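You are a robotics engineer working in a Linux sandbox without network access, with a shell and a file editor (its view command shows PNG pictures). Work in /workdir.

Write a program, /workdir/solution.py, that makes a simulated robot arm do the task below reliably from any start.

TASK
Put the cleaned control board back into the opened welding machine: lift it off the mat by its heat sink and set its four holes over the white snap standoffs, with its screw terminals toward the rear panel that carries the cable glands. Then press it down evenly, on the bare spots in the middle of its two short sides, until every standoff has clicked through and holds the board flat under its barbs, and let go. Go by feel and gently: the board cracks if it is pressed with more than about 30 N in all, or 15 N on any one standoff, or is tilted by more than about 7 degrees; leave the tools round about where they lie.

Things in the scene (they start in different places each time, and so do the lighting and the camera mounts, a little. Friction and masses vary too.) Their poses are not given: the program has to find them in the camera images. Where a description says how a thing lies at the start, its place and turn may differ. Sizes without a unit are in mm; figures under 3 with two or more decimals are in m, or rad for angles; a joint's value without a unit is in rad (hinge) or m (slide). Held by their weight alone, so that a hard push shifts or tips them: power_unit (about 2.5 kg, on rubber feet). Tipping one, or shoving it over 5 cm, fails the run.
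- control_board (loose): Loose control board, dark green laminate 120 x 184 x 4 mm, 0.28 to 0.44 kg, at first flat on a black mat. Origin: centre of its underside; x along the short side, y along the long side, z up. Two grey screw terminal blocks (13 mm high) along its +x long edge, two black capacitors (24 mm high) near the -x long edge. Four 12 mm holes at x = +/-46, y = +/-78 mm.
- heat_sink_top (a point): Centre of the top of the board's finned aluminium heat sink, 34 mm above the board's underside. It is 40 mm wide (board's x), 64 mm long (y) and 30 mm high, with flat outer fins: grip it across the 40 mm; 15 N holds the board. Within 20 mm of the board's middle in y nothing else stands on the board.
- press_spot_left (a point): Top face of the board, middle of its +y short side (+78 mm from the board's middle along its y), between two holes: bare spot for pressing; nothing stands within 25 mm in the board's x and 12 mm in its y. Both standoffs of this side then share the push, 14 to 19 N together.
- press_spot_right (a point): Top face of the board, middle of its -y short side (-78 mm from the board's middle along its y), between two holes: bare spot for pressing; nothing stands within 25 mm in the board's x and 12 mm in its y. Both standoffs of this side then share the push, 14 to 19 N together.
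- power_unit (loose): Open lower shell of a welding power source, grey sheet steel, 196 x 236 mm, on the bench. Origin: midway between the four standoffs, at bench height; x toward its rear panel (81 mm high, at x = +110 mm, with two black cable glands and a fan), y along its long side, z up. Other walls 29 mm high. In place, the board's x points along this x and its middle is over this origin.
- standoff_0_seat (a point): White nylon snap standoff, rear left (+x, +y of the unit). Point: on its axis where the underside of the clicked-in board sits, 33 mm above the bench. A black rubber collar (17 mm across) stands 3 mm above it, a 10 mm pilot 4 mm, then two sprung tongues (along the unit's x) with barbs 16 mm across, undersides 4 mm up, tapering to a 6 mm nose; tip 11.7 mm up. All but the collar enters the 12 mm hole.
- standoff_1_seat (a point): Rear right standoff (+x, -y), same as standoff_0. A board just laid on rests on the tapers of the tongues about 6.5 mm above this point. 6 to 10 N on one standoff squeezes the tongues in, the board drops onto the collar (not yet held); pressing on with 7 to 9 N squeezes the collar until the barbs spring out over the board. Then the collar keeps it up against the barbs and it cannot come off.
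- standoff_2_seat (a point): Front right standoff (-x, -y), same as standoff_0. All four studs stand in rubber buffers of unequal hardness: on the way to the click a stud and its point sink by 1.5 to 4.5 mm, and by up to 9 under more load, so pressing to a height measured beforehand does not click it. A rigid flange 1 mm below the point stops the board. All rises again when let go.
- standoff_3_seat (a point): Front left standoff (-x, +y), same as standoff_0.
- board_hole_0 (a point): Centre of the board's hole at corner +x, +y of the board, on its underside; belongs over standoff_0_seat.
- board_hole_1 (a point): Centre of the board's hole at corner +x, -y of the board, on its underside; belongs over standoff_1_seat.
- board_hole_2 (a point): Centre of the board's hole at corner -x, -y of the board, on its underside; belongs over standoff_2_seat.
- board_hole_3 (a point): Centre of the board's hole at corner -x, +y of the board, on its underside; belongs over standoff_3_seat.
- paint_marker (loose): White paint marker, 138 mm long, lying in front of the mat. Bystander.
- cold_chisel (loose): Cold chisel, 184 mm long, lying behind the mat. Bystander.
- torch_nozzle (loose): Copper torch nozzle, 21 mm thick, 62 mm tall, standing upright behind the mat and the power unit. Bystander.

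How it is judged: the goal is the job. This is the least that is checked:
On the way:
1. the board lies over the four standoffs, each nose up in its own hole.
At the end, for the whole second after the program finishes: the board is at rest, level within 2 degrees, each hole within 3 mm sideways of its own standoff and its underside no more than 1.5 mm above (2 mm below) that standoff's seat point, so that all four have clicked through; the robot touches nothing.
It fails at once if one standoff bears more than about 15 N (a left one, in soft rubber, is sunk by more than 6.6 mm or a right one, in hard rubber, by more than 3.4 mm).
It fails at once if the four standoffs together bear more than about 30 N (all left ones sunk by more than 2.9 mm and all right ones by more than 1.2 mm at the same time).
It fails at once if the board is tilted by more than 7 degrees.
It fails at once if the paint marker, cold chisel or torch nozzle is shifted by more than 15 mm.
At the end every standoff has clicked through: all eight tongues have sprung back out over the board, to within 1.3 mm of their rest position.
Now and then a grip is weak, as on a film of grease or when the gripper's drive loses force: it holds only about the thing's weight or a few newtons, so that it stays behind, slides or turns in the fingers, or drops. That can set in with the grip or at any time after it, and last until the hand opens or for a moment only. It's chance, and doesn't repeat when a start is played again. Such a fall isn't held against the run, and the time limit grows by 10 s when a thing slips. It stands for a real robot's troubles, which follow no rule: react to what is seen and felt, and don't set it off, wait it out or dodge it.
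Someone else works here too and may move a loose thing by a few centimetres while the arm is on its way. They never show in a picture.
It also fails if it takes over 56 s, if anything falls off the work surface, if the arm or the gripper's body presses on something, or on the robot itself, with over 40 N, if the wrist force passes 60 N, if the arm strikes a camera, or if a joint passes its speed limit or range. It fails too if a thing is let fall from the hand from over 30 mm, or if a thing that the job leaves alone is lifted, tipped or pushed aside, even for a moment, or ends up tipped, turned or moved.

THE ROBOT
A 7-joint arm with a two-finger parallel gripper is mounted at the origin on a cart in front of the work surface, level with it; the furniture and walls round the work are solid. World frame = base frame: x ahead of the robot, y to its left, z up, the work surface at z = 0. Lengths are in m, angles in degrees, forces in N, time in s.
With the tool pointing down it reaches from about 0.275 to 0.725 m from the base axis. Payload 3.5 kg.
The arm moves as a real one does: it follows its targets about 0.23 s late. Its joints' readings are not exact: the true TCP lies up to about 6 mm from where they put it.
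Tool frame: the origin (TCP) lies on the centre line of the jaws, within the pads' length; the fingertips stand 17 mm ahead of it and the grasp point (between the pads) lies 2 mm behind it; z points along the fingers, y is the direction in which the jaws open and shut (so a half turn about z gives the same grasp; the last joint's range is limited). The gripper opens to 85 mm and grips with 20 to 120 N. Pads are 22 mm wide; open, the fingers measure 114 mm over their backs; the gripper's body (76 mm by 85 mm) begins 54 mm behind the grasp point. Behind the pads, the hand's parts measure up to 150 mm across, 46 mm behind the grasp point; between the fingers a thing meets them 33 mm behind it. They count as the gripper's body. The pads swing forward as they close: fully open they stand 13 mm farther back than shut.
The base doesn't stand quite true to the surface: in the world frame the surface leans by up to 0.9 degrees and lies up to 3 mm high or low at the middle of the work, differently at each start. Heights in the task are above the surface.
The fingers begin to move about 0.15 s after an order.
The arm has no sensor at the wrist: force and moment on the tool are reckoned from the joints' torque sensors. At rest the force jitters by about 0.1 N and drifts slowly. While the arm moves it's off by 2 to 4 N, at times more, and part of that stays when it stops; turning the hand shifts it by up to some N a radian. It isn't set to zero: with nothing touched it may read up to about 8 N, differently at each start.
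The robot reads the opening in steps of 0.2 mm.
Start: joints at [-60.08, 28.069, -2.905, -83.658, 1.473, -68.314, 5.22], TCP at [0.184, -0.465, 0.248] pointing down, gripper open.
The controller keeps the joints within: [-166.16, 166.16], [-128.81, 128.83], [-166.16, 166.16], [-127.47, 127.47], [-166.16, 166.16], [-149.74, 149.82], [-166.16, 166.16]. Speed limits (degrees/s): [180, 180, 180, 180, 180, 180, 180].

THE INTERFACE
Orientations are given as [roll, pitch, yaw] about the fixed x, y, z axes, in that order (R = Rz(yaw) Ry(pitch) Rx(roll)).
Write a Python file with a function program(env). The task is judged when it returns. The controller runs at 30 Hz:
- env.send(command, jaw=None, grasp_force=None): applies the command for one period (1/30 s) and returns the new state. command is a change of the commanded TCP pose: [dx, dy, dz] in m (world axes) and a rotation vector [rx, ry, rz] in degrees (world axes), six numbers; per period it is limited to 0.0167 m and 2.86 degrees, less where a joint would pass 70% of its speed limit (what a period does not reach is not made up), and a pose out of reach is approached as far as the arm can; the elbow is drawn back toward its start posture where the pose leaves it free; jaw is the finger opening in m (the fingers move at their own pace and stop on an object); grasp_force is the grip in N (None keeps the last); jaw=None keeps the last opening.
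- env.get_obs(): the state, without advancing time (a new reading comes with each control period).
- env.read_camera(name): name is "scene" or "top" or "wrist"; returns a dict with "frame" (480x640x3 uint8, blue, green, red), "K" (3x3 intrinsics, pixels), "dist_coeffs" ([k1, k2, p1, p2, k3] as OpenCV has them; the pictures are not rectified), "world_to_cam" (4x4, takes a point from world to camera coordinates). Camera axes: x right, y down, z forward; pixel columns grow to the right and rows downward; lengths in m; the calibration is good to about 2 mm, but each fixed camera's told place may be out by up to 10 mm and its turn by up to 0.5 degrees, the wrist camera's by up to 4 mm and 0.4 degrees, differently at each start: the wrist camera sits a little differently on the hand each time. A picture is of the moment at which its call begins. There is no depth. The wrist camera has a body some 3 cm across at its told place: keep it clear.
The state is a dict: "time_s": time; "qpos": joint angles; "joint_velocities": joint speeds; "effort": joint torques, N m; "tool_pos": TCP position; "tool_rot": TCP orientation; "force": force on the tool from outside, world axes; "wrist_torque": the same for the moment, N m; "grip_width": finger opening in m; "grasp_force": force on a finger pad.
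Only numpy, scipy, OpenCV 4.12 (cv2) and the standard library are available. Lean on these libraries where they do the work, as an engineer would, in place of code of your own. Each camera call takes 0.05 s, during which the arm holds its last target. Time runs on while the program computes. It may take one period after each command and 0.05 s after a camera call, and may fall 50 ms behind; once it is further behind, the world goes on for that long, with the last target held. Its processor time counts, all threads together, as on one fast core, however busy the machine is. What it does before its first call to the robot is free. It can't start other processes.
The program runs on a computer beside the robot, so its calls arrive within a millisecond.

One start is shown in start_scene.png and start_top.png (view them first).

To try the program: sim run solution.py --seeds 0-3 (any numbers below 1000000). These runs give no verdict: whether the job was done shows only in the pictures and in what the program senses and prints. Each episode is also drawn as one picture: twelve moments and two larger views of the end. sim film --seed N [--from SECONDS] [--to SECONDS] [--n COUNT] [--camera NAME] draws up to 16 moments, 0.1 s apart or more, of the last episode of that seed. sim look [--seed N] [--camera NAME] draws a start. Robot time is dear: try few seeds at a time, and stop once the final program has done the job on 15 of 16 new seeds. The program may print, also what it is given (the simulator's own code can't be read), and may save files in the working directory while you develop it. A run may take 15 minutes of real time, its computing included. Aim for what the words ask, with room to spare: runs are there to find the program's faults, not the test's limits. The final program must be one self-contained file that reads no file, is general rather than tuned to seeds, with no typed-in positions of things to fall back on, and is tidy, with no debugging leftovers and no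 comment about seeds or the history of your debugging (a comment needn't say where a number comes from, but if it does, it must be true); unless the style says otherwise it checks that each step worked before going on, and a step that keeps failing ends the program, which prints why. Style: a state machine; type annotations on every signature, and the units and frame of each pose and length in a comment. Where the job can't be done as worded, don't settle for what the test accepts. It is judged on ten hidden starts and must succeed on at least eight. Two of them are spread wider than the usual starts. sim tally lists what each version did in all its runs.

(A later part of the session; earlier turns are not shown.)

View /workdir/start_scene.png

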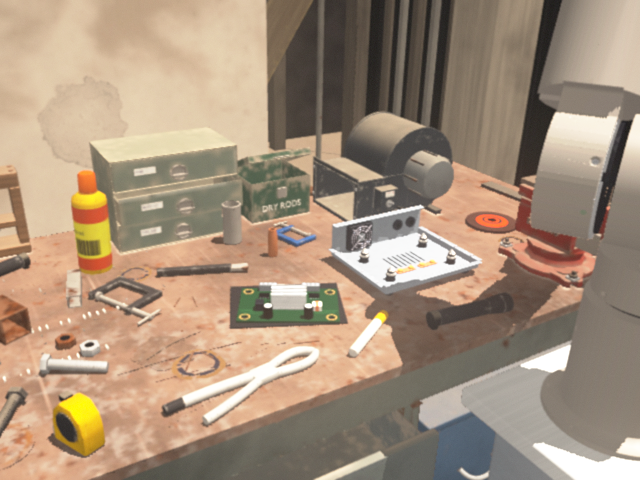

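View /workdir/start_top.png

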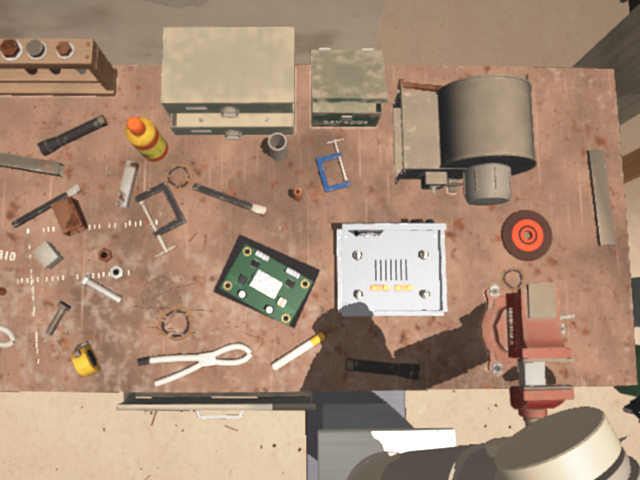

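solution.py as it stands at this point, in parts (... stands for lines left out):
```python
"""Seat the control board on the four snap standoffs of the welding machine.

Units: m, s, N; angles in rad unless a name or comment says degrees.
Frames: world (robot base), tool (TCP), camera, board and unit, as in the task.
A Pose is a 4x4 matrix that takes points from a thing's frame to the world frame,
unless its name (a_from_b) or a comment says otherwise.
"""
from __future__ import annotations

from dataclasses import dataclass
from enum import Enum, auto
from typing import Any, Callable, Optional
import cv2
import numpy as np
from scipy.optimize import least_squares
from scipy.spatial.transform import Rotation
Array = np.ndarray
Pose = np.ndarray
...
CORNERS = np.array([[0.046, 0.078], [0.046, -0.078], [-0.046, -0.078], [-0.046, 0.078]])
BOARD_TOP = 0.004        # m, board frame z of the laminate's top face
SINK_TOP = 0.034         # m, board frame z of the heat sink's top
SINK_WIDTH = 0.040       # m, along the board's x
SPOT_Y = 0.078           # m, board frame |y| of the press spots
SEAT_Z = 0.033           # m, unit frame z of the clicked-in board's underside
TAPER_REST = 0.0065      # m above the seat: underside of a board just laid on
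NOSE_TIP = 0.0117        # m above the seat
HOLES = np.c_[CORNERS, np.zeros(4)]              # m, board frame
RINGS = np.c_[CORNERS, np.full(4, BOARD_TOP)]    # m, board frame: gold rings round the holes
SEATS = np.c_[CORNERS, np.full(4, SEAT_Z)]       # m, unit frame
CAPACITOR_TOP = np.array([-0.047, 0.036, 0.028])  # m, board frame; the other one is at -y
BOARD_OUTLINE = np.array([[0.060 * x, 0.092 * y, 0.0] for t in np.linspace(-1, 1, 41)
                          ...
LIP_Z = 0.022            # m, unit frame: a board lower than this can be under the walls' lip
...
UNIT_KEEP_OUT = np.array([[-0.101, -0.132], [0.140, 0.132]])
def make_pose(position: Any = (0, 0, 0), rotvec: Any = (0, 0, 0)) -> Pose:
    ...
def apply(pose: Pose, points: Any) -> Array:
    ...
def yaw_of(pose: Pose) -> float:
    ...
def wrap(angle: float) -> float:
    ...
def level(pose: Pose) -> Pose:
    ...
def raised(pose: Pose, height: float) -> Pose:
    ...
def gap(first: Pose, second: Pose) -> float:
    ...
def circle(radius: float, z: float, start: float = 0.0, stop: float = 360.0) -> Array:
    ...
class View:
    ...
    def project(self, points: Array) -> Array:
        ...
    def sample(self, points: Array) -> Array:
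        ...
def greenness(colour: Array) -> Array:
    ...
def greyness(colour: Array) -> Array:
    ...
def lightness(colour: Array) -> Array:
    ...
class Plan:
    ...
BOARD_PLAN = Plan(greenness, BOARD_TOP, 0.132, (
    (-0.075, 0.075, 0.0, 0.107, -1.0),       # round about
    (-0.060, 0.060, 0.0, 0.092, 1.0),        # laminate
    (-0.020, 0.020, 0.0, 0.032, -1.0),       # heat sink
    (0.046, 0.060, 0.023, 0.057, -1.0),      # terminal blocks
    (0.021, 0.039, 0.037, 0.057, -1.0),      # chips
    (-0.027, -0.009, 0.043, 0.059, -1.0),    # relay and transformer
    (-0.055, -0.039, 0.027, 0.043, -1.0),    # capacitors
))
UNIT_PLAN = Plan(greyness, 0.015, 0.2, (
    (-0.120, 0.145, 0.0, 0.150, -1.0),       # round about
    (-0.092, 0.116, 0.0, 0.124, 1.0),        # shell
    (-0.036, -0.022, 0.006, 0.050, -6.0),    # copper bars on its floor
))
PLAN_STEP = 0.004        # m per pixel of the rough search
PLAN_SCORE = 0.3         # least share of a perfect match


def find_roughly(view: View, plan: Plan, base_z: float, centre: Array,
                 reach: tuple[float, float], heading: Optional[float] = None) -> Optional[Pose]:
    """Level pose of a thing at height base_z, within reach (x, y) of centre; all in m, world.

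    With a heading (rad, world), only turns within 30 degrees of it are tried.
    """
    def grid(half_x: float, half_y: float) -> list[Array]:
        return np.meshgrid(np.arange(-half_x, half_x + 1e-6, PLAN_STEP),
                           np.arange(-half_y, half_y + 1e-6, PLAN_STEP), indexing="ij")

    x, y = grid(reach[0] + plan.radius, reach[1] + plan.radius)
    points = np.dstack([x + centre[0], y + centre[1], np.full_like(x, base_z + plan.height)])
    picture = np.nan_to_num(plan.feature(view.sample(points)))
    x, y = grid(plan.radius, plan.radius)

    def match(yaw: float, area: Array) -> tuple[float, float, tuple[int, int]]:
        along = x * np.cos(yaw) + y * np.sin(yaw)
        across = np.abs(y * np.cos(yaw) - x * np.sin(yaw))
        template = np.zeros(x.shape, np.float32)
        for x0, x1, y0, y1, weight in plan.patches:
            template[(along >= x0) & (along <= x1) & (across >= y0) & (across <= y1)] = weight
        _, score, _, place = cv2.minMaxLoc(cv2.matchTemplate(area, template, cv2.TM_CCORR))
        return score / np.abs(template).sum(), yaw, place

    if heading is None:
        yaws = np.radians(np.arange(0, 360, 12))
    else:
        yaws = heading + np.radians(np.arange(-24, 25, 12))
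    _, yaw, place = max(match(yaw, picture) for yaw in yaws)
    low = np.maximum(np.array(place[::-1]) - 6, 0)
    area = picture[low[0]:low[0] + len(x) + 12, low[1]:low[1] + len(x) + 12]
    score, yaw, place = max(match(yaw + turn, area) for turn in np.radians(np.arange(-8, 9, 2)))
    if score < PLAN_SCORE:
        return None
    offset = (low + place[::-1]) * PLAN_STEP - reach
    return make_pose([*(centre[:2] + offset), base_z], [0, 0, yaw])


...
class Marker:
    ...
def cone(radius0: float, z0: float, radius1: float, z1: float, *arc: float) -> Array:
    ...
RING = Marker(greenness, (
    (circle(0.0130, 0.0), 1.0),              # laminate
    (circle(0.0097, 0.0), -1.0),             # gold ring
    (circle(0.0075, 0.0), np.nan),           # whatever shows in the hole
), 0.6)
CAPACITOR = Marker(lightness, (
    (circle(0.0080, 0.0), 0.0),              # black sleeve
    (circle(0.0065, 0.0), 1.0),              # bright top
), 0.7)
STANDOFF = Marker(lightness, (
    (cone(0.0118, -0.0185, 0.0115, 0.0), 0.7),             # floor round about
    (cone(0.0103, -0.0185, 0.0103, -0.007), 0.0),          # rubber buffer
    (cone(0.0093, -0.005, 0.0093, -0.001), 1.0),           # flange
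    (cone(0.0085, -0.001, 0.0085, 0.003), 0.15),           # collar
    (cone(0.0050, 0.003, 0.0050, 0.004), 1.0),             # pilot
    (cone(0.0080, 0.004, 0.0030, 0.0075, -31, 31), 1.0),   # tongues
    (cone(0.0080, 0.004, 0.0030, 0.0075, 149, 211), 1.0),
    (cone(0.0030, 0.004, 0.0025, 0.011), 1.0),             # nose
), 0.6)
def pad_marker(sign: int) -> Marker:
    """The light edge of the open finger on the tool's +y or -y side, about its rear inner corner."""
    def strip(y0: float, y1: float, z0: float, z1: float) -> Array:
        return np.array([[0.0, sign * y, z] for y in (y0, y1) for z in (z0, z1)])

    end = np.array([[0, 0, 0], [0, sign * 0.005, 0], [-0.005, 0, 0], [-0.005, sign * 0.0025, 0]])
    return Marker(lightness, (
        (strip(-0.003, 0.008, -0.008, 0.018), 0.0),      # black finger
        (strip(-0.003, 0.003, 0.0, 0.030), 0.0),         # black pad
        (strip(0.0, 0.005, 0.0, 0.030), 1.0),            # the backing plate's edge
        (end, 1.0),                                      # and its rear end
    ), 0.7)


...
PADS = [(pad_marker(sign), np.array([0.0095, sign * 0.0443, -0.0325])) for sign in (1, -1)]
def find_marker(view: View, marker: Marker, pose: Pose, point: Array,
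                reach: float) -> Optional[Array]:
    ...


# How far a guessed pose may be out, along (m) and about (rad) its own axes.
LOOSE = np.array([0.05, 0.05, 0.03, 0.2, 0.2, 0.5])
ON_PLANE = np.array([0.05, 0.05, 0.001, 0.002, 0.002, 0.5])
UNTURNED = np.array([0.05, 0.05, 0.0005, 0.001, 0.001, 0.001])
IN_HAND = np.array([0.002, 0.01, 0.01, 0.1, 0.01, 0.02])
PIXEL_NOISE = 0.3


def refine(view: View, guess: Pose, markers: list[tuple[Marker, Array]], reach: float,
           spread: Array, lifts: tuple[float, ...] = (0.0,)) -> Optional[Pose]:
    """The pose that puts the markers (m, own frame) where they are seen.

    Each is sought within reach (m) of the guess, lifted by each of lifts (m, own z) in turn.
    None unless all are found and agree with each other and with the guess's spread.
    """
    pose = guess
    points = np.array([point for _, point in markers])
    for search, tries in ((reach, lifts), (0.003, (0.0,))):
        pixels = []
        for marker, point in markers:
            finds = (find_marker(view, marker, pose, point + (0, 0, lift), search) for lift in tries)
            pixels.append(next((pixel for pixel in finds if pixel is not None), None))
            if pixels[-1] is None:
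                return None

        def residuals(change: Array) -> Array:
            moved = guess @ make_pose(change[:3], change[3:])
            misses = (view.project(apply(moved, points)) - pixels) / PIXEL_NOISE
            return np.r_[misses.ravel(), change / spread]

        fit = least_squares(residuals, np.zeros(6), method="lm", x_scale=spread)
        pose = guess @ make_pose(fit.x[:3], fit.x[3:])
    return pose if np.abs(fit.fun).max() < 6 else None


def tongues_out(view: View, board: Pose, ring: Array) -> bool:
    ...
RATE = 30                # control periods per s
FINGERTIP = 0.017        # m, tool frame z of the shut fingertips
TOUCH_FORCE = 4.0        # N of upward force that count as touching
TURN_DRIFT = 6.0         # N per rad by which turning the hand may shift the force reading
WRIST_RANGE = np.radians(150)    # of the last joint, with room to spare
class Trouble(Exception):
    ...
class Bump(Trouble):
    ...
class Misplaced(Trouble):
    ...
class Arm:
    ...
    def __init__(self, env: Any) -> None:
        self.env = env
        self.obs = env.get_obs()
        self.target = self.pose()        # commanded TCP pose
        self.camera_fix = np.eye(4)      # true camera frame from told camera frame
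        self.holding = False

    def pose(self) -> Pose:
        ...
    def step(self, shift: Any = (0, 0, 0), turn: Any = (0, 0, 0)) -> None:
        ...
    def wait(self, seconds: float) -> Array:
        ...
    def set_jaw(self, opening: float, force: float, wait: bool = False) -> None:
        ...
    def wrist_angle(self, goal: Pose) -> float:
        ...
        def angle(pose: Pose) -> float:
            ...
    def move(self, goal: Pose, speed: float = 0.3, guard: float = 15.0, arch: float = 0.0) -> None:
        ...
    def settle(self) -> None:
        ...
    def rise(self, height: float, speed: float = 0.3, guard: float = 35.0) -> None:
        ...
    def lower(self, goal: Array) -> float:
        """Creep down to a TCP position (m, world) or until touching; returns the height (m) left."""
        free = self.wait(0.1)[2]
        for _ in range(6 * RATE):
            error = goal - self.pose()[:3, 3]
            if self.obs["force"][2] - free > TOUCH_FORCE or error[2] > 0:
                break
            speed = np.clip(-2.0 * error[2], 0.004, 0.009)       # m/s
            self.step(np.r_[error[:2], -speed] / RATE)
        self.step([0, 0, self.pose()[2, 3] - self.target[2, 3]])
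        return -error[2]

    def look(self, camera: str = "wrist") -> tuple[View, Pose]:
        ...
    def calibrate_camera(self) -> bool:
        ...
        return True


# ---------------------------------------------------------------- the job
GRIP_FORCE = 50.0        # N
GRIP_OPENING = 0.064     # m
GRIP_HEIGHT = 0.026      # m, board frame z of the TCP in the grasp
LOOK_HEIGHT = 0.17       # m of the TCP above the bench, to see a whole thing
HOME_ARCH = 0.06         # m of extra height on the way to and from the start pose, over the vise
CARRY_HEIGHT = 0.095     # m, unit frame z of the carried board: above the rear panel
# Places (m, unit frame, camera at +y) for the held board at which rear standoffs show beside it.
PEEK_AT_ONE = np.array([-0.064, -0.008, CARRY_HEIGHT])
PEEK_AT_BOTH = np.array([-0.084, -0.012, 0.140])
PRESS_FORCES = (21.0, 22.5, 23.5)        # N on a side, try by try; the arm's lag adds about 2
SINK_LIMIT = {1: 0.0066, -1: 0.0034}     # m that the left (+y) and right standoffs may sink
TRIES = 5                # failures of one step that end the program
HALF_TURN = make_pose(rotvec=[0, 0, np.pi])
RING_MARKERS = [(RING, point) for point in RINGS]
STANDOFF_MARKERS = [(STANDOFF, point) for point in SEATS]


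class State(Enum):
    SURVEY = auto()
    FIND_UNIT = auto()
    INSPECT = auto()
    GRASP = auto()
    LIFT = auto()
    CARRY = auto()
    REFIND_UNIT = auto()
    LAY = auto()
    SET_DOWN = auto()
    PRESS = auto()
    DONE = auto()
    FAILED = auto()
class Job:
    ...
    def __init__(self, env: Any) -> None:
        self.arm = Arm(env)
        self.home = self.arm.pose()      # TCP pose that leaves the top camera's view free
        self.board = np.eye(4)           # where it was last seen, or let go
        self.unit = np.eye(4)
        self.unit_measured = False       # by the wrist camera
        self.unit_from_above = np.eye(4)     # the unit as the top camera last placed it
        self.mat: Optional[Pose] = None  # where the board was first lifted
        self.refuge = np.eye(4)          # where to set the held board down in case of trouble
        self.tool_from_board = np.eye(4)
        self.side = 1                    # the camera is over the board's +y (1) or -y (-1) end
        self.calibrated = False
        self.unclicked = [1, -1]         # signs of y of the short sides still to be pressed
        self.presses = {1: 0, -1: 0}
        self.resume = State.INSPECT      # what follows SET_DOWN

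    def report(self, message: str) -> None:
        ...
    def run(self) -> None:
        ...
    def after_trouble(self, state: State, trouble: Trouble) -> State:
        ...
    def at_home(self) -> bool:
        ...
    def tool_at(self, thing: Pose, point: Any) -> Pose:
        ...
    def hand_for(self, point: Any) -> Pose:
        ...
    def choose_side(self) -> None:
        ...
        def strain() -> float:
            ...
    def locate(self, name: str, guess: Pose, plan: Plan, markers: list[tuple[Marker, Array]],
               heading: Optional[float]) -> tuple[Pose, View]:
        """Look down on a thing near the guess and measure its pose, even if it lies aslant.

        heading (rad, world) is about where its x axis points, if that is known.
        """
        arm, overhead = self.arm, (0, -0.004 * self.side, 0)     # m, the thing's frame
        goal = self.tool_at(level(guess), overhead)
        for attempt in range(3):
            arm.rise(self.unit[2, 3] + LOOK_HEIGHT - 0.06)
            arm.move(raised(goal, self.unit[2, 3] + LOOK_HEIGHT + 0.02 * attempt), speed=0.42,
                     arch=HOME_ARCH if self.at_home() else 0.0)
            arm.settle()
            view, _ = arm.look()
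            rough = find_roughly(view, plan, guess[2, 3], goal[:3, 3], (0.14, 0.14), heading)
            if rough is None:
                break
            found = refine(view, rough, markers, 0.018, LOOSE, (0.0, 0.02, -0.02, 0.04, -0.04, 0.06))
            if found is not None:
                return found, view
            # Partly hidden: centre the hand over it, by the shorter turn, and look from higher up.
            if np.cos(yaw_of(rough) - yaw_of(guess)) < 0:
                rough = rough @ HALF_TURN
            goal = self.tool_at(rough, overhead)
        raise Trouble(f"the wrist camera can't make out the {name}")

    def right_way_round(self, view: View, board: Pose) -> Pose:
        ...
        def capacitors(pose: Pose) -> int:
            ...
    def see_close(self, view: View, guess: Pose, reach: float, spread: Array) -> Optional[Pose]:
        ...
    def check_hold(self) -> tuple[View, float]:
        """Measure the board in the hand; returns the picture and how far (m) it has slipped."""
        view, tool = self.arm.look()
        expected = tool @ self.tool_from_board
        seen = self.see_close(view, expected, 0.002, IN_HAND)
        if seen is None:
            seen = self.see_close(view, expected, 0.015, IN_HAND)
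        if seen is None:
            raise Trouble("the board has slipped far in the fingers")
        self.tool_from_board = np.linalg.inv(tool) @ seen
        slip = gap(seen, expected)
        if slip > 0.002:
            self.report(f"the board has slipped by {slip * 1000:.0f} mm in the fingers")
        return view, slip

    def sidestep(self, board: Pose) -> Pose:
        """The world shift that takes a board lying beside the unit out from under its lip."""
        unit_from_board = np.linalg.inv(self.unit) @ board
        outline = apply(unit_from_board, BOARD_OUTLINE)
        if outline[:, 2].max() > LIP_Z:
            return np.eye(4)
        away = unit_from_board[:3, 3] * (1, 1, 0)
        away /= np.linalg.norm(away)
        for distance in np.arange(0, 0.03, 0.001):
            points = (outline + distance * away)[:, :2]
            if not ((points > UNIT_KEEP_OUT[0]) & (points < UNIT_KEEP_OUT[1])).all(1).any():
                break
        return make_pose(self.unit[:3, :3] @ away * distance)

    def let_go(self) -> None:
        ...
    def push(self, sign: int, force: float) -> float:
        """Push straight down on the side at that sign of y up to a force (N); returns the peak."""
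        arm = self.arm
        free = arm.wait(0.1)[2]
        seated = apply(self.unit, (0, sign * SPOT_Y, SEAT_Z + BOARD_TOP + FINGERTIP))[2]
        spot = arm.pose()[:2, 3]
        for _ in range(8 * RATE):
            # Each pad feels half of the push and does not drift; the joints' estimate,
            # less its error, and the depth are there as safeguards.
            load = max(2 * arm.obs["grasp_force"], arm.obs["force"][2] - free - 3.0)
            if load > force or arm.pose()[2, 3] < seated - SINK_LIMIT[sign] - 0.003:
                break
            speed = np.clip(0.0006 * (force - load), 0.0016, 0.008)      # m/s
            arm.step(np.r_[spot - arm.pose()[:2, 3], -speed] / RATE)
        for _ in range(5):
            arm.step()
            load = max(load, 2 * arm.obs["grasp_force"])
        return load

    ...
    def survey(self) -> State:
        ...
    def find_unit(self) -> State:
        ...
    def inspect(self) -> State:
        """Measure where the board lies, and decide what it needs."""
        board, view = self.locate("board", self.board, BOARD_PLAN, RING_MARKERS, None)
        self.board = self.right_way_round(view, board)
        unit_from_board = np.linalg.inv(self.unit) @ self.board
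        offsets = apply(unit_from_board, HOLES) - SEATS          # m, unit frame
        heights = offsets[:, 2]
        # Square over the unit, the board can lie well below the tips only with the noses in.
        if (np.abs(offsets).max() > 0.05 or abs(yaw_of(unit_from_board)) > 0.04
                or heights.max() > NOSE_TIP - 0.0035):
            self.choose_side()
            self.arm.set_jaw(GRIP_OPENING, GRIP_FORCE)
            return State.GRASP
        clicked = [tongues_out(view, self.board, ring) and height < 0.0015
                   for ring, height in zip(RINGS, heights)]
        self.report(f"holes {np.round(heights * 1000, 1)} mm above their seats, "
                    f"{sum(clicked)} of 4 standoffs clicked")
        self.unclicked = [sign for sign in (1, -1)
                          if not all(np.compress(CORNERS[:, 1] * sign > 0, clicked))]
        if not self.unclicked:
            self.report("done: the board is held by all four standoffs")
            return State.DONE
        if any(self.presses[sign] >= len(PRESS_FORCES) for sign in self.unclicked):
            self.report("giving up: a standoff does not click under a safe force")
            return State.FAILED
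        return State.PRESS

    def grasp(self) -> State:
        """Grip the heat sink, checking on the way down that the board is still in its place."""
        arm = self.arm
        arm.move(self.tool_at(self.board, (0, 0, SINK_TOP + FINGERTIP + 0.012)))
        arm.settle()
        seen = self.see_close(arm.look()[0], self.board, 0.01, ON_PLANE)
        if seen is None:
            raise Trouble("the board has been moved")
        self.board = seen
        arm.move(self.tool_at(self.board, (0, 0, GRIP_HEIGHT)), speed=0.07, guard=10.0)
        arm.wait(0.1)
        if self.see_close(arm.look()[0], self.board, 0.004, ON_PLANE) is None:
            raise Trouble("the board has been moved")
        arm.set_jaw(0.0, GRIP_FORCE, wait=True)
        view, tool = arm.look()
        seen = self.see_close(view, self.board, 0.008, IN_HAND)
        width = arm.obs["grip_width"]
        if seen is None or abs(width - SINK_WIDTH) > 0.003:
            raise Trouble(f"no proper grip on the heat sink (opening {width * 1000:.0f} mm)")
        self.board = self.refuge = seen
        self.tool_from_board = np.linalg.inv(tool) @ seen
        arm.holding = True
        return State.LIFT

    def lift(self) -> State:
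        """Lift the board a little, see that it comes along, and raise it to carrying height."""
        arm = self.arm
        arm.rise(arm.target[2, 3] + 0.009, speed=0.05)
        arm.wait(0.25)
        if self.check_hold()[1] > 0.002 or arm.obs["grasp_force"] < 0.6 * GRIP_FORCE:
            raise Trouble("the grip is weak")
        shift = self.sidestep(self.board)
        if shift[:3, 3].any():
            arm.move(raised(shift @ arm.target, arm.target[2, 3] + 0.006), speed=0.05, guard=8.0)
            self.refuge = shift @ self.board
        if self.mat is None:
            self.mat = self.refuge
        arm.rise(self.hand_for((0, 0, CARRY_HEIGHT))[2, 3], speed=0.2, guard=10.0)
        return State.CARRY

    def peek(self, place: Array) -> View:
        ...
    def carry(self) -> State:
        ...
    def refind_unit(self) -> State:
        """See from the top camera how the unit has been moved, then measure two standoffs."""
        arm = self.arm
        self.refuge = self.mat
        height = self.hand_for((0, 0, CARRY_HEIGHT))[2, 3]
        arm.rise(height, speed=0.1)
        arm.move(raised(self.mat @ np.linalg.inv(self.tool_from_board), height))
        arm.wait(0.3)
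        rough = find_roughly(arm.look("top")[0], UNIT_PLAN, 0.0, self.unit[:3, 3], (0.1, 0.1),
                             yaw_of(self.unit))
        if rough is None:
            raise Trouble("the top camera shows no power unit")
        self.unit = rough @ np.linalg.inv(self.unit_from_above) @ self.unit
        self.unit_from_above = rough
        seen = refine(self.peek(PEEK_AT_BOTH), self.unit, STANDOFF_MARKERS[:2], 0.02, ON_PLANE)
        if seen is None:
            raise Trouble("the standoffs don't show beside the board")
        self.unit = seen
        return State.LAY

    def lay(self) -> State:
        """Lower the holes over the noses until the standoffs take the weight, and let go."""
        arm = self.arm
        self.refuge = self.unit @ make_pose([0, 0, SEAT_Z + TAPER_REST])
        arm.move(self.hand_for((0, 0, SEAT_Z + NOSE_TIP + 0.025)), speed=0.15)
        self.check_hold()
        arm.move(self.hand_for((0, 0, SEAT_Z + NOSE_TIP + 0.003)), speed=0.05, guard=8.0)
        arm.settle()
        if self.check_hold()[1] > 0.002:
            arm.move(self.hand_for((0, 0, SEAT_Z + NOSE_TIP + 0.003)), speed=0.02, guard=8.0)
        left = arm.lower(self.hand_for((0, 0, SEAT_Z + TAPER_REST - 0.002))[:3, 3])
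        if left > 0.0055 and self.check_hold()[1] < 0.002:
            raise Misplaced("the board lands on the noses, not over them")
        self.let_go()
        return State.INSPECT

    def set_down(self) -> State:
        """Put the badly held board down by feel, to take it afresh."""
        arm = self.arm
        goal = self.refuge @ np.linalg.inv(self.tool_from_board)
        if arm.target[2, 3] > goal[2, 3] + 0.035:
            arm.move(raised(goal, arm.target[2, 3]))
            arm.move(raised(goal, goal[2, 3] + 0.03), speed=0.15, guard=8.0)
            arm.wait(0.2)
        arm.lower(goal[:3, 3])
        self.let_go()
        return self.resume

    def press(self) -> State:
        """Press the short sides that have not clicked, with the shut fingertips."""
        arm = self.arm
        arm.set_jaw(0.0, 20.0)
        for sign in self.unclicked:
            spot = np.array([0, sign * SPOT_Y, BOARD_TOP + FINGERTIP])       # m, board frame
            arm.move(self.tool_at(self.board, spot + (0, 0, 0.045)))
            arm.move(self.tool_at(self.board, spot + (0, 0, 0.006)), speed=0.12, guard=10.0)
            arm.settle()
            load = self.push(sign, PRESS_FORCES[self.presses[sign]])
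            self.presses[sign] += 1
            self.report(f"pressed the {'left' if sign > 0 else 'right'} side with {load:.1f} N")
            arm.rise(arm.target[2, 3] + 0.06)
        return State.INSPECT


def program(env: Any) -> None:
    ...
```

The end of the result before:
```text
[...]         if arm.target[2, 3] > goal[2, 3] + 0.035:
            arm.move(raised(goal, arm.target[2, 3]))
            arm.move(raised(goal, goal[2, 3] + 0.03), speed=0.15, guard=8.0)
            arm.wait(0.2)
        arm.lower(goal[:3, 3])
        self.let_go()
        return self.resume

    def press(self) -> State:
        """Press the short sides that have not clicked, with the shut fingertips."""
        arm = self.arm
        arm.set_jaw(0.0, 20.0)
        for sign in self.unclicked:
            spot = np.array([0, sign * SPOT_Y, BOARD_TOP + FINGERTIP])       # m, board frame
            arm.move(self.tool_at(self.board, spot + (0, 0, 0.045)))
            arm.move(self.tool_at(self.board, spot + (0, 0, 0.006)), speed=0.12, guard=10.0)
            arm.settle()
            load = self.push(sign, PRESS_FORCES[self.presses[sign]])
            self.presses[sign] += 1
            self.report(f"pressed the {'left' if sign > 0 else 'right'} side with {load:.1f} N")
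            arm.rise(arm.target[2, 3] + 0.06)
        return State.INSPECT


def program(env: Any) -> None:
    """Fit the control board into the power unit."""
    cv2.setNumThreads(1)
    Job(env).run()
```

```bash
cd /workdir/dev; python3 - <<'E'
def sub(s,a,b):
    assert a in s,a
    return s.replace(a,b)
s=open('vision.py').read()
s=sub(s,'"""The light edge of the open finger on the tool\'s +y or -y side, about its rear inner corner."""','"""The light edge of the finger at the tool\'s +y or -y, about its rear inner corner (m)."""')
s=sub(s,"finds = (find_marker(view, marker, pose, point + (0, 0, lift), search) for lift in tries)","finds = (find_marker(view, marker, pose, point + (0, 0, up), search) for up in tries)")
s=sub(s,"    fine = 4\n","    fine = 4         # samples per pixel in which the template is drawn\n")
s=sub(s,"PIXEL_NOISE = 0.3","PIXEL_NOISE = 0.3        # pixels, of a marker's place")
s=sub(s,"only turns within 30 degrees","only turns within about 30 degrees")
s=sub(s,"unless its name (a_from_b) or a comment says otherwise.","unless its name (a_from_b) or a comment says otherwise. Heights are along world z\nunless another frame is named.")
open('vision.py','w').write(s)
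s=open('task.py').read()
s=sub(s,'''        if self.check_hold()[1] > 0.002 or arm.obs["grasp_force"] < 0.6 * GRIP_FORCE:
            raise Trouble("the grip is weak")
''','''        self.require_firm_grip()
''')
s=sub(s,'''speed=0.2, guard=10.0)
        return State.CARRY''','''speed=0.2, guard=10.0)
        self.require_firm_grip()
        return State.CARRY''')
s=sub(s,'''    def sidestep(''','''    def require_firm_grip(self) -> None:
        """Trouble if the board has slipped or the pads have lost their force."""
        if self.check_hold()[1] > SLIP or self.arm.obs["grasp_force"] < 0.6 * GRIP_FORCE:
            raise Trouble("the grip is weak")

    def sidestep(''')
s=sub(s,"if slip > 0.002:","if slip > SLIP:");s=sub(s,"if self.check_hold()[1] > 0.002:","if self.check_hold()[1] > SLIP:");s=sub(s,"self.check_hold()[1] < 0.002","self.check_hold()[1] < SLIP")
s=sub(s,"LOOK_HEIGHT = ","SLIP = 0.002             # m that a hole must move in the tool frame to count as a slip\nLOOK_HEIGHT = ")
s=sub(s,"TRIES = 5 ","PRESS_TIME = 6.0         # s, to press one side\nLAST_PRESS_END = 52.0    # s by which pressing must be over, to look and finish in time\nTRIES = 5 ")
s=sub(s,'''            return State.FAILED
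''','''            return State.FAILED
        end = self.arm.obs["time_s"] + PRESS_TIME * len(self.unclicked)
        if all(self.presses.values()) and end > LAST_PRESS_END:
            self.report("giving up: no time left to press again")
            return State.FAILED
''')
s=sub(s,'''            found = refine(view, rough, markers, 0.018, LOOSE, (0.0, 0.02, -0.02, 0.04, -0.04, 0.06))''','''            found = refine(view, rough, markers, 0.018, LOOSE, SLANT_LIFTS)''')
s=sub(s,"HALF_TURN = ","SLANT_LIFTS = (0.0, 0.02, -0.02, 0.04, -0.04, 0.06)    # m, of the corners of a slanting thing\nHALF_TURN = ")
s=sub(s,'"""Creep down to a TCP position (m, world) or until touching; returns the height (m) left."""','"""Creep down to a TCP position (m, world) or until touching; returns the m left."""')
s=sub(s,"        self.target = self.pose()        # commanded TCP pose","        self.target = self.pose()        # commanded TCP pose (m, world)")
s=sub(s,"        self.home = self.arm.pose() ","        # All poses are in m and in the world frame, except tool_from_board (tool frame).\n        self.home = self.arm.pose() ")
s=sub(s,"        arm.move(self.tool_at(self.board, (0, 0, SINK_TOP + FINGERTIP + 0.012)))","        above = (0, 0, SINK_TOP + FINGERTIP + 0.012)     # m, board frame\n        arm.move(self.tool_at(self.board, above))")
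s=sub(s,'''        arm.rise(arm.target[2, 3] + 0.009, speed=0.05)''','''        arm.rise(arm.target[2, 3] + 0.009, speed=0.05)   # m, world z: still below the unit's lip''')
old=s[s.index("        arm.move(self.hand_for((0, 0, SEAT_Z + NOSE_TIP + 0.025))"):s.index('            raise Misplaced("the board lands')]
s=s.replace(old,'''        # Places (m, unit frame) of the board: well above the tips, just above them, and a
        # little below where it comes to rest on the tongues.
        high, low = (0, 0, SEAT_Z + NOSE_TIP + 0.025), (0, 0, SEAT_Z + NOSE_TIP + 0.003)
        lowest = (0, 0, SEAT_Z + TAPER_REST - 0.002)
        arm.move(self.hand_for(high), speed=0.15)
        self.check_hold()
        arm.move(self.hand_for(low), speed=0.05, guard=8.0)
        arm.settle()
        if self.check_hold()[1] > SLIP:
            arm.move(self.hand_for(low), speed=0.02, guard=8.0)
        short = arm.lower(self.hand_for(lowest)[:3, 3])          # m above the lowest place
        if short > 0.0055 and self.check_hold()[1] < SLIP:
''')
s=sub(s,'''        goal = self.refuge @ np.linalg.inv(self.tool_from_board)
        if arm.target[2, 3] > goal[2, 3] + 0.035:
            arm.move(raised(goal, arm.target[2, 3]))
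            arm.move(raised(goal, goal[2, 3] + 0.03), speed''','''        goal = self.refuge @ np.linalg.inv(self.tool_from_board)
        slow_from = goal[2, 3] + 0.03    # m, world z: allows for a board that hangs too low
        if arm.target[2, 3] > slow_from:
            arm.move(raised(goal, arm.target[2, 3]))
            arm.move(raised(goal, slow_from), speed''')
s=sub(s,'''        seated = apply(''','''        # TCP height (m, world z) on the seated board, and place (m, world x and y) to keep.
        seated = apply(''')
s=sub(s,"            arm.rise(arm.target[2, 3] + 0.06)\n","            arm.rise(arm.target[2, 3] + 0.06)            # m, world z: above the heat sink\n")
s=sub(s,"        height = self.hand_for((0, 0, CARRY_HEIGHT))[2, 3]\n","        height = self.hand_for((0, 0, CARRY_HEIGHT))[2, 3]       # m, world z of the TCP\n")
open('task.py','w').write(s)
E
cat vision.py task.py | grep -v '^ *DEBUG(' > ../solution.py; awk 'length>100{print FNR": "length}' ../solution.py; sed -n 318,590p ../solution.py
(cat vision.py task.py wrap.py; cat <<'E'
_s=Job.survey;_g=Job.grasp;_n=[]
def s2(self):
    if not _n: self.side=-1
    return _s(self)
def g2(self):
    if not _n: _n.append(1);self.board=make_pose([.02,.02,0])@self.board
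    return _g(self)
Job.survey=s2;Job.grasp=g2
E
) > ie.py
(cat vision.py task.py wrap.py; echo "WHEN='lift';DELAY=0.85"; cat inj.py) > if.py
cd ..; sim run dev/ie.py --seeds 108 | grep -e seed -e peaks -e ' s  ' -e log -e shift -e lower;  sim run dev/if.py --seeds 23 | grep -e seed -e peaks -e ' s  ' -e log -e shift -e lower -e ==
```

```text
    """Whether both tongues at a ring (m, board frame) cover the dark gap round the hole."""
    across, along = np.mgrid[-0.0015:0.0016:0.0005, 0.004:0.0086:0.00025]    # m, board y and x
    dips = []
    for sign in (1, -1):
        points = ring + np.dstack([sign * along, across, np.full_like(along, 0.0005)])
        red = view.sample(apply(board, points))[..., 2].mean(0)
        dips.append(red[6:15].min() / min(red[:4].max(), red[-4:].max()))
    return min(dips) > 0.8


# ---------------------------------------------------------------- the arm
RATE = 30                # control periods per s
FINGERTIP = 0.017        # m, tool frame z of the shut fingertips
TOUCH_FORCE = 4.0        # N of upward force that count as touching
TURN_DRIFT = 6.0         # N per rad by which turning the hand may shift the force reading
WRIST_RANGE = np.radians(150)    # of the last joint, with room to spare


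class Trouble(Exception):
    """A step did not work; the message says why."""


class Bump(Trouble):
    """A move was stopped by an unexpected force."""


class Misplaced(Trouble):
    """The unit is not where it was measured, while the board is in the hand."""


class Arm:
    """Smooth, guarded tool motion and the calibrated wrist camera."""

    def __init__(self, env: Any) -> None:
        self.env = env
        self.obs = env.get_obs()
        self.target = self.pose()        # commanded TCP pose (m, world)
        self.camera_fix = np.eye(4)      # true camera frame from told camera frame
        self.holding = False

    def pose(self) -> Pose:
        """The measured TCP pose."""
        turn = Rotation.from_euler("xyz", self.obs["tool_rot"], degrees=True)
        return make_pose(self.obs["tool_pos"], turn.as_rotvec())

    def step(self, shift: Any = (0, 0, 0), turn: Any = (0, 0, 0)) -> None:
        """One period: shift (m) and turn (rotation vector, rad) the target along world axes."""
        self.obs = self.env.send(np.r_[shift, np.degrees(turn)])
        self.target[:3, 3] += shift
        self.target[:3, :3] = Rotation.from_rotvec(turn).as_matrix() @ self.target[:3, :3]
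        if self.holding and self.obs["grip_width"] < SINK_WIDTH - 0.01:
            self.holding = False
            raise Trouble("the board fell out of the hand")

    def wait(self, seconds: float) -> Array:
        """Hold the target; returns the mean force (N, world axes) meanwhile."""
        forces = []
        for _ in range(round(seconds * RATE)):
            self.step()
            forces.append(self.obs["force"])
        return np.mean(forces, axis=0)

    def set_jaw(self, opening: float, force: float, wait: bool = False) -> None:
        """Order an opening (m) and grip force (N); if asked, wait until the fingers stand."""
        self.obs = self.env.send(np.zeros(6), jaw=opening, grasp_force=force)
        widths = []
        while wait and len(widths) < 2 * RATE:
            self.step()
            widths.append(self.obs["grip_width"])
            if len(widths) > 10 and np.ptp(widths[-4:]) < 0.0003:
                break

    def wrist_angle(self, goal: Pose) -> float:
        """The last joint's angle (rad) with the tool pointing down at the goal."""
        def angle(pose: Pose) -> float:
            return np.arctan2(pose[1, 3], pose[0, 3]) - yaw_of(pose)

        return wrap(np.radians(self.obs["qpos"][6]) + angle(goal) - angle(self.pose()))

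    def move(self, goal: Pose, speed: float = 0.3, guard: float = 15.0, arch: float = 0.0) -> None:
        """Go to a TCP pose at up to speed (m/s); stop if the force changes by guard (N).

        The path is straight, or bowed upward by arch (m).
        """
        start = self.target.copy()
        travel = goal[:3, 3] - start[:3, 3]
        # Turn about the vertical the way round that keeps the last joint in its range.
        swing = np.arctan2(goal[1, 3], goal[0, 3]) - np.arctan2(start[1, 3], start[0, 3])
        spin = swing - (self.wrist_angle(goal) - self.wrist_angle(start))
        spun = make_pose(rotvec=[0, 0, spin]) @ start
        lean = Rotation.from_matrix(spun[:3, :3].T @ goal[:3, :3]).as_rotvec()
        distance = np.linalg.norm(travel)
        # Long enough for the speed, the turning rates and an acceleration of about 1 m/s^2.
        seconds = max(distance / speed * np.pi / 2, abs(spin) / 0.88, np.linalg.norm(lean) / 0.3,
                      np.sqrt(distance * 5), 0.2)
        periods = int(np.ceil(seconds * RATE))
        free = np.array(self.obs["force"])
        for share in (1 - np.cos(np.linspace(0, np.pi, periods + 1)[1:])) / 2:
            turned = make_pose(rotvec=[0, 0, spin * share]) @ start @ make_pose(rotvec=lean * share)
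            turn = Rotation.from_matrix(turned[:3, :3] @ self.target[:3, :3].T).as_rotvec()
            place = start[:3, 3] + travel * share + (0, 0, arch * np.sin(np.pi * share))
            self.step(place - self.target[:3, 3], turn)
            if np.linalg.norm(self.obs["force"] - free) > guard + TURN_DRIFT * abs(spin) * share:
                back = self.pose()[:3, 3] - self.target[:3, 3] - 0.003 * travel / (distance + 1e-9)
                for _ in range(5):
                    self.step(back / 5)
                raise Bump("the hand ran into something")

    def settle(self) -> None:
        """Wait for the arm to catch up, and take up any part of the command that was lost."""
        self.wait(0.3)
        for _ in range(RATE):
            before = self.pose()[:3, 3]
            self.wait(0.1)
            if np.linalg.norm(self.pose()[:3, 3] - before) < 0.0005:
                break
        error = np.linalg.inv(self.target) @ self.pose()
        if np.linalg.norm(error[:3, 3]) > 0.0025 or abs(yaw_of(error)) > 0.01:
            goal, self.target = self.target, self.pose()
            self.move(goal)
            self.wait(0.5)

    def rise(self, height: float, speed: float = 0.3, guard: float = 35.0) -> None:
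        """Go straight up to a TCP height (m, world z), if below it; speed in m/s, guard in N."""
        if height > self.target[2, 3]:
            self.move(raised(self.target, height), speed, guard)

    def lower(self, goal: Array) -> float:
        """Creep down to a TCP position (m, world) or until touching; returns the m left."""
        free = self.wait(0.1)[2]
        for _ in range(6 * RATE):
            error = goal - self.pose()[:3, 3]
            if self.obs["force"][2] - free > TOUCH_FORCE or error[2] > 0:
                break
            speed = np.clip(-2.0 * error[2], 0.004, 0.009)       # m/s
            self.step(np.r_[error[:2], -speed] / RATE)
        self.step([0, 0, self.pose()[2, 3] - self.target[2, 3]])
        return -error[2]

    def look(self, camera: str = "wrist") -> tuple[View, Pose]:
        """A picture, and the TCP pose at which it was taken."""
        self.obs = self.env.get_obs()
        shot = self.env.read_camera(camera)
        fix = self.camera_fix if camera == "wrist" else np.eye(4)
        return View(shot["frame"], np.array(shot["K"]), np.array(shot["dist_coeffs"]),
                    fix @ shot["world_to_cam"]), self.pose()

    def calibrate_camera(self) -> bool:
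        """Correct the wrist camera's told place from where it sees the fully open pads."""
        view, tool = self.look()
        seen = refine(view, tool, PADS, 0.008, np.full(6, 0.004))
        if seen is None:
            return False
        told = view.camera_from_world
        self.camera_fix = told @ seen @ np.linalg.inv(told @ tool) @ self.camera_fix
        return True


# ---------------------------------------------------------------- the job
GRIP_FORCE = 50.0        # N
GRIP_OPENING = 0.064     # m
GRIP_HEIGHT = 0.026      # m, board frame z of the TCP in the grasp
SLIP = 0.002             # m that a hole must move in the tool frame to count as a slip
LOOK_HEIGHT = 0.17       # m of the TCP above the bench, to see a whole thing
HOME_ARCH = 0.06         # m of extra height on the way to and from the start pose, over the vise
CARRY_HEIGHT = 0.095     # m, unit frame z of the carried board: above the rear panel
# Places (m, unit frame, camera at +y) for the held board at which rear standoffs show beside it.
PEEK_AT_ONE = np.array([-0.064, -0.008, CARRY_HEIGHT])
PEEK_AT_BOTH = np.array([-0.084, -0.012, 0.140])
PRESS_FORCES = (21.0, 22.5, 23.5)        # N on a side, try by try; the arm's lag adds about 2
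SINK_LIMIT = {1: 0.0066, -1: 0.0034}     # m that the left (+y) and right standoffs may sink
PRESS_TIME = 6.0         # s, to press one side
LAST_PRESS_END = 52.0    # s by which pressing must be over, to look and finish in time
TRIES = 5                # failures of one step that end the program
SLANT_LIFTS = (0.0, 0.02, -0.02, 0.04, -0.04, 0.06)    # m, of the corners of a slanting thing
HALF_TURN = make_pose(rotvec=[0, 0, np.pi])
RING_MARKERS = [(RING, point) for point in RINGS]
STANDOFF_MARKERS = [(STANDOFF, point) for point in SEATS]


class State(Enum):
    SURVEY = auto()
    FIND_UNIT = auto()
    INSPECT = auto()
    GRASP = auto()
    LIFT = auto()
    CARRY = auto()
    REFIND_UNIT = auto()
    LAY = auto()
    SET_DOWN = auto()
    PRESS = auto()
    DONE = auto()
    FAILED = auto()


class Job:
    """The state machine: each step returns the next state or raises Trouble."""

    def __init__(self, env: Any) -> None:
        self.arm = Arm(env)
        # All poses are in m and in the world frame, except tool_from_board (tool frame).
        self.home = self.arm.pose()      # TCP pose that leaves the top camera's view free
        self.board = np.eye(4)           # where it was last seen, or let go
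        self.unit = np.eye(4)
        self.unit_measured = False       # by the wrist camera
        self.unit_from_above = np.eye(4)     # the unit as the top camera last placed it
        self.mat: Optional[Pose] = None  # where the board was first lifted
        self.refuge = np.eye(4)          # where to set the held board down in case of trouble
        self.tool_from_board = np.eye(4)
        self.side = 1                    # the camera is over the board's +y (1) or -y (-1) end
        self.calibrated = False
        self.unclicked = [1, -1]         # signs of y of the short sides still to be pressed
        self.presses = {1: 0, -1: 0}
        self.resume = State.INSPECT      # what follows SET_DOWN

    def report(self, message: str) -> None:
        """Print a line with the time."""
        print(f"{self.arm.obs['time_s']:5.1f} s  {message}")

    def run(self) -> None:
        """Step through the states until the job is done or a step keeps failing."""
        steps = {State.SURVEY: self.survey, State.FIND_UNIT: self.find_unit,
                 State.INSPECT: self.inspect, State.GRASP: self.grasp, State.LIFT: self.lift,
                 State.CARRY: self.carry, State.REFIND_UNIT: self.refind_unit,
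                 State.LAY: self.lay, State.SET_DOWN: self.set_down, State.PRESS: self.press}
        failures = dict.fromkeys(State, 0)
        state = State.SURVEY
        while state in steps:
            try:
                state = steps[state]()
            except Trouble as trouble:
                failures[state] += 1
                self.report(f"{state.name} failed: {trouble}")
                if failures[state] >= TRIES:
                    self.report(f"giving up: {state.name} keeps failing")
                    return
                state = self.after_trouble(state, trouble)

    def after_trouble(self, state: State, trouble: Trouble) -> State:
        """Where to go on when a step has failed."""
        if isinstance(trouble, Misplaced):
            return State.REFIND_UNIT
        if self.arm.holding and state is not State.SET_DOWN:
            if state is State.REFIND_UNIT or (state is State.LIFT and isinstance(trouble, Bump)):
                self.resume = State.FIND_UNIT
            else:
                self.resume = State.GRASP if state is State.LIFT else State.INSPECT
            return State.SET_DOWN
        if state in (State.LIFT, State.CARRY, State.REFIND_UNIT, State.LAY, State.SET_DOWN):
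            self.board = raised(self.arm.pose() @ self.tool_from_board, self.unit[2, 3] + 0.02)
        self.arm.holding = False
        self.arm.set_jaw(GRIP_OPENING, GRIP_FORCE, wait=True)
        if state in (State.SURVEY, State.FIND_UNIT, State.INSPECT):
            return State.SURVEY
        return State.INSPECT

    # ------------------------------------------------------------ helpers
    def at_home(self) -> bool:
        """Whether the arm is at its start pose."""
        return gap(self.arm.pose(), self.home) < 0.02

    def tool_at(self, thing: Pose, point: Any) -> Pose:
        """TCP pose at a point (m, the thing's frame), pointing down, jaws along the thing's x."""
        return (thing @ make_pose(point, [0, 0, self.side * np.pi / 2])
                @ make_pose(rotvec=[np.pi, 0, 0]))

    def hand_for(self, point: Any) -> Pose:
        """The TCP pose that holds the board square to the unit at a point (m, unit frame)."""
        return self.unit @ make_pose(point) @ np.linalg.inv(self.tool_from_board)

    def choose_side(self) -> None:
        """Pick the hand's half turn that keeps the last joint in range at the board and unit."""
        def strain() -> float:
seed 108: ran (35.37 s, 0.6 s of it while the program computed)
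  peaks (forces smoothed over 0.04 s; joint_speed as a share of its limit): {'wrist_N': 23.76, 'joint_speed': 0.43}; upsets: ['power_unit was moved 27 mm at 1.7 s']
      6.9 s  GRASP failed: the board has been moved
     15.9 s  the board has slipped by 7 mm in the fingers
    unit shift [ 0.06 -0.21  0.  ]
    lower [ 0.41 -0.11 -0.64] 4.715766646472761
     21.6 s  holes [5.  5.5 5.4 4.9] mm above their seats, 0 of 4 standoffs clicked
     26.6 s  pressed the left side with 21.9 N
     31.7 s  pressed the right side with 22.9 N
     33.9 s  holes [-0.6 -0.3 -0.5 -0.8] mm above their seats, 4 of 4 standoffs clicked
     33.9 s  done: the board is held by all four standoffs
    log 22
seed 108 drawn, picture: /workdir/pics/film_25_108.png
seed 23: ran (39.54 s, 0.39 s of it while the program computed)
  peaks (forces smoothed over 0.04 s; joint_speed as a share of its limit): {'wrist_N': 22.96, 'joint_speed': 0.34}; upsets: ['power_unit was moved 27 mm at 2.3 s']
    == SURVEY 0.00
    == FIND_UNIT 0.05
    == INSPECT 5.27
    == GRASP 7.47
    == LIFT 10.30
     11.7 s  LIFT failed: the board has slipped far in the fingers
    == SET_DOWN 11.67
     11.8 s  SET_DOWN failed: the board fell out of the hand
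    == INSPECT 12.45
    == GRASP 13.78
    == LIFT 16.61
    == CARRY 17.98
    unit shift [-0.03  0.36 -0.  ]
    == LAY 20.12
    lower [ 0.04  0.02 -0.92] 4.4846550462656065
    == INSPECT 24.04
     25.7 s  holes [4.8 5.4 5.4 4.8] mm above their seats, 0 of 4 standoffs clicked
    == PRESS 25.71
     30.9 s  pressed the left side with 21.7 N
     36.0 s  pressed the right side with 22.4 N
    == INSPECT 36.56
     38.1 s  holes [-1.1 -0.3 -0.3 -1.1] mm above their seats, 4 of 4 standoffs clicked
     38.1 s  done: the board is held by all four standoffs
    log 23
seed 23 drawn, picture: /workdir/pics/film_26_23.png
```

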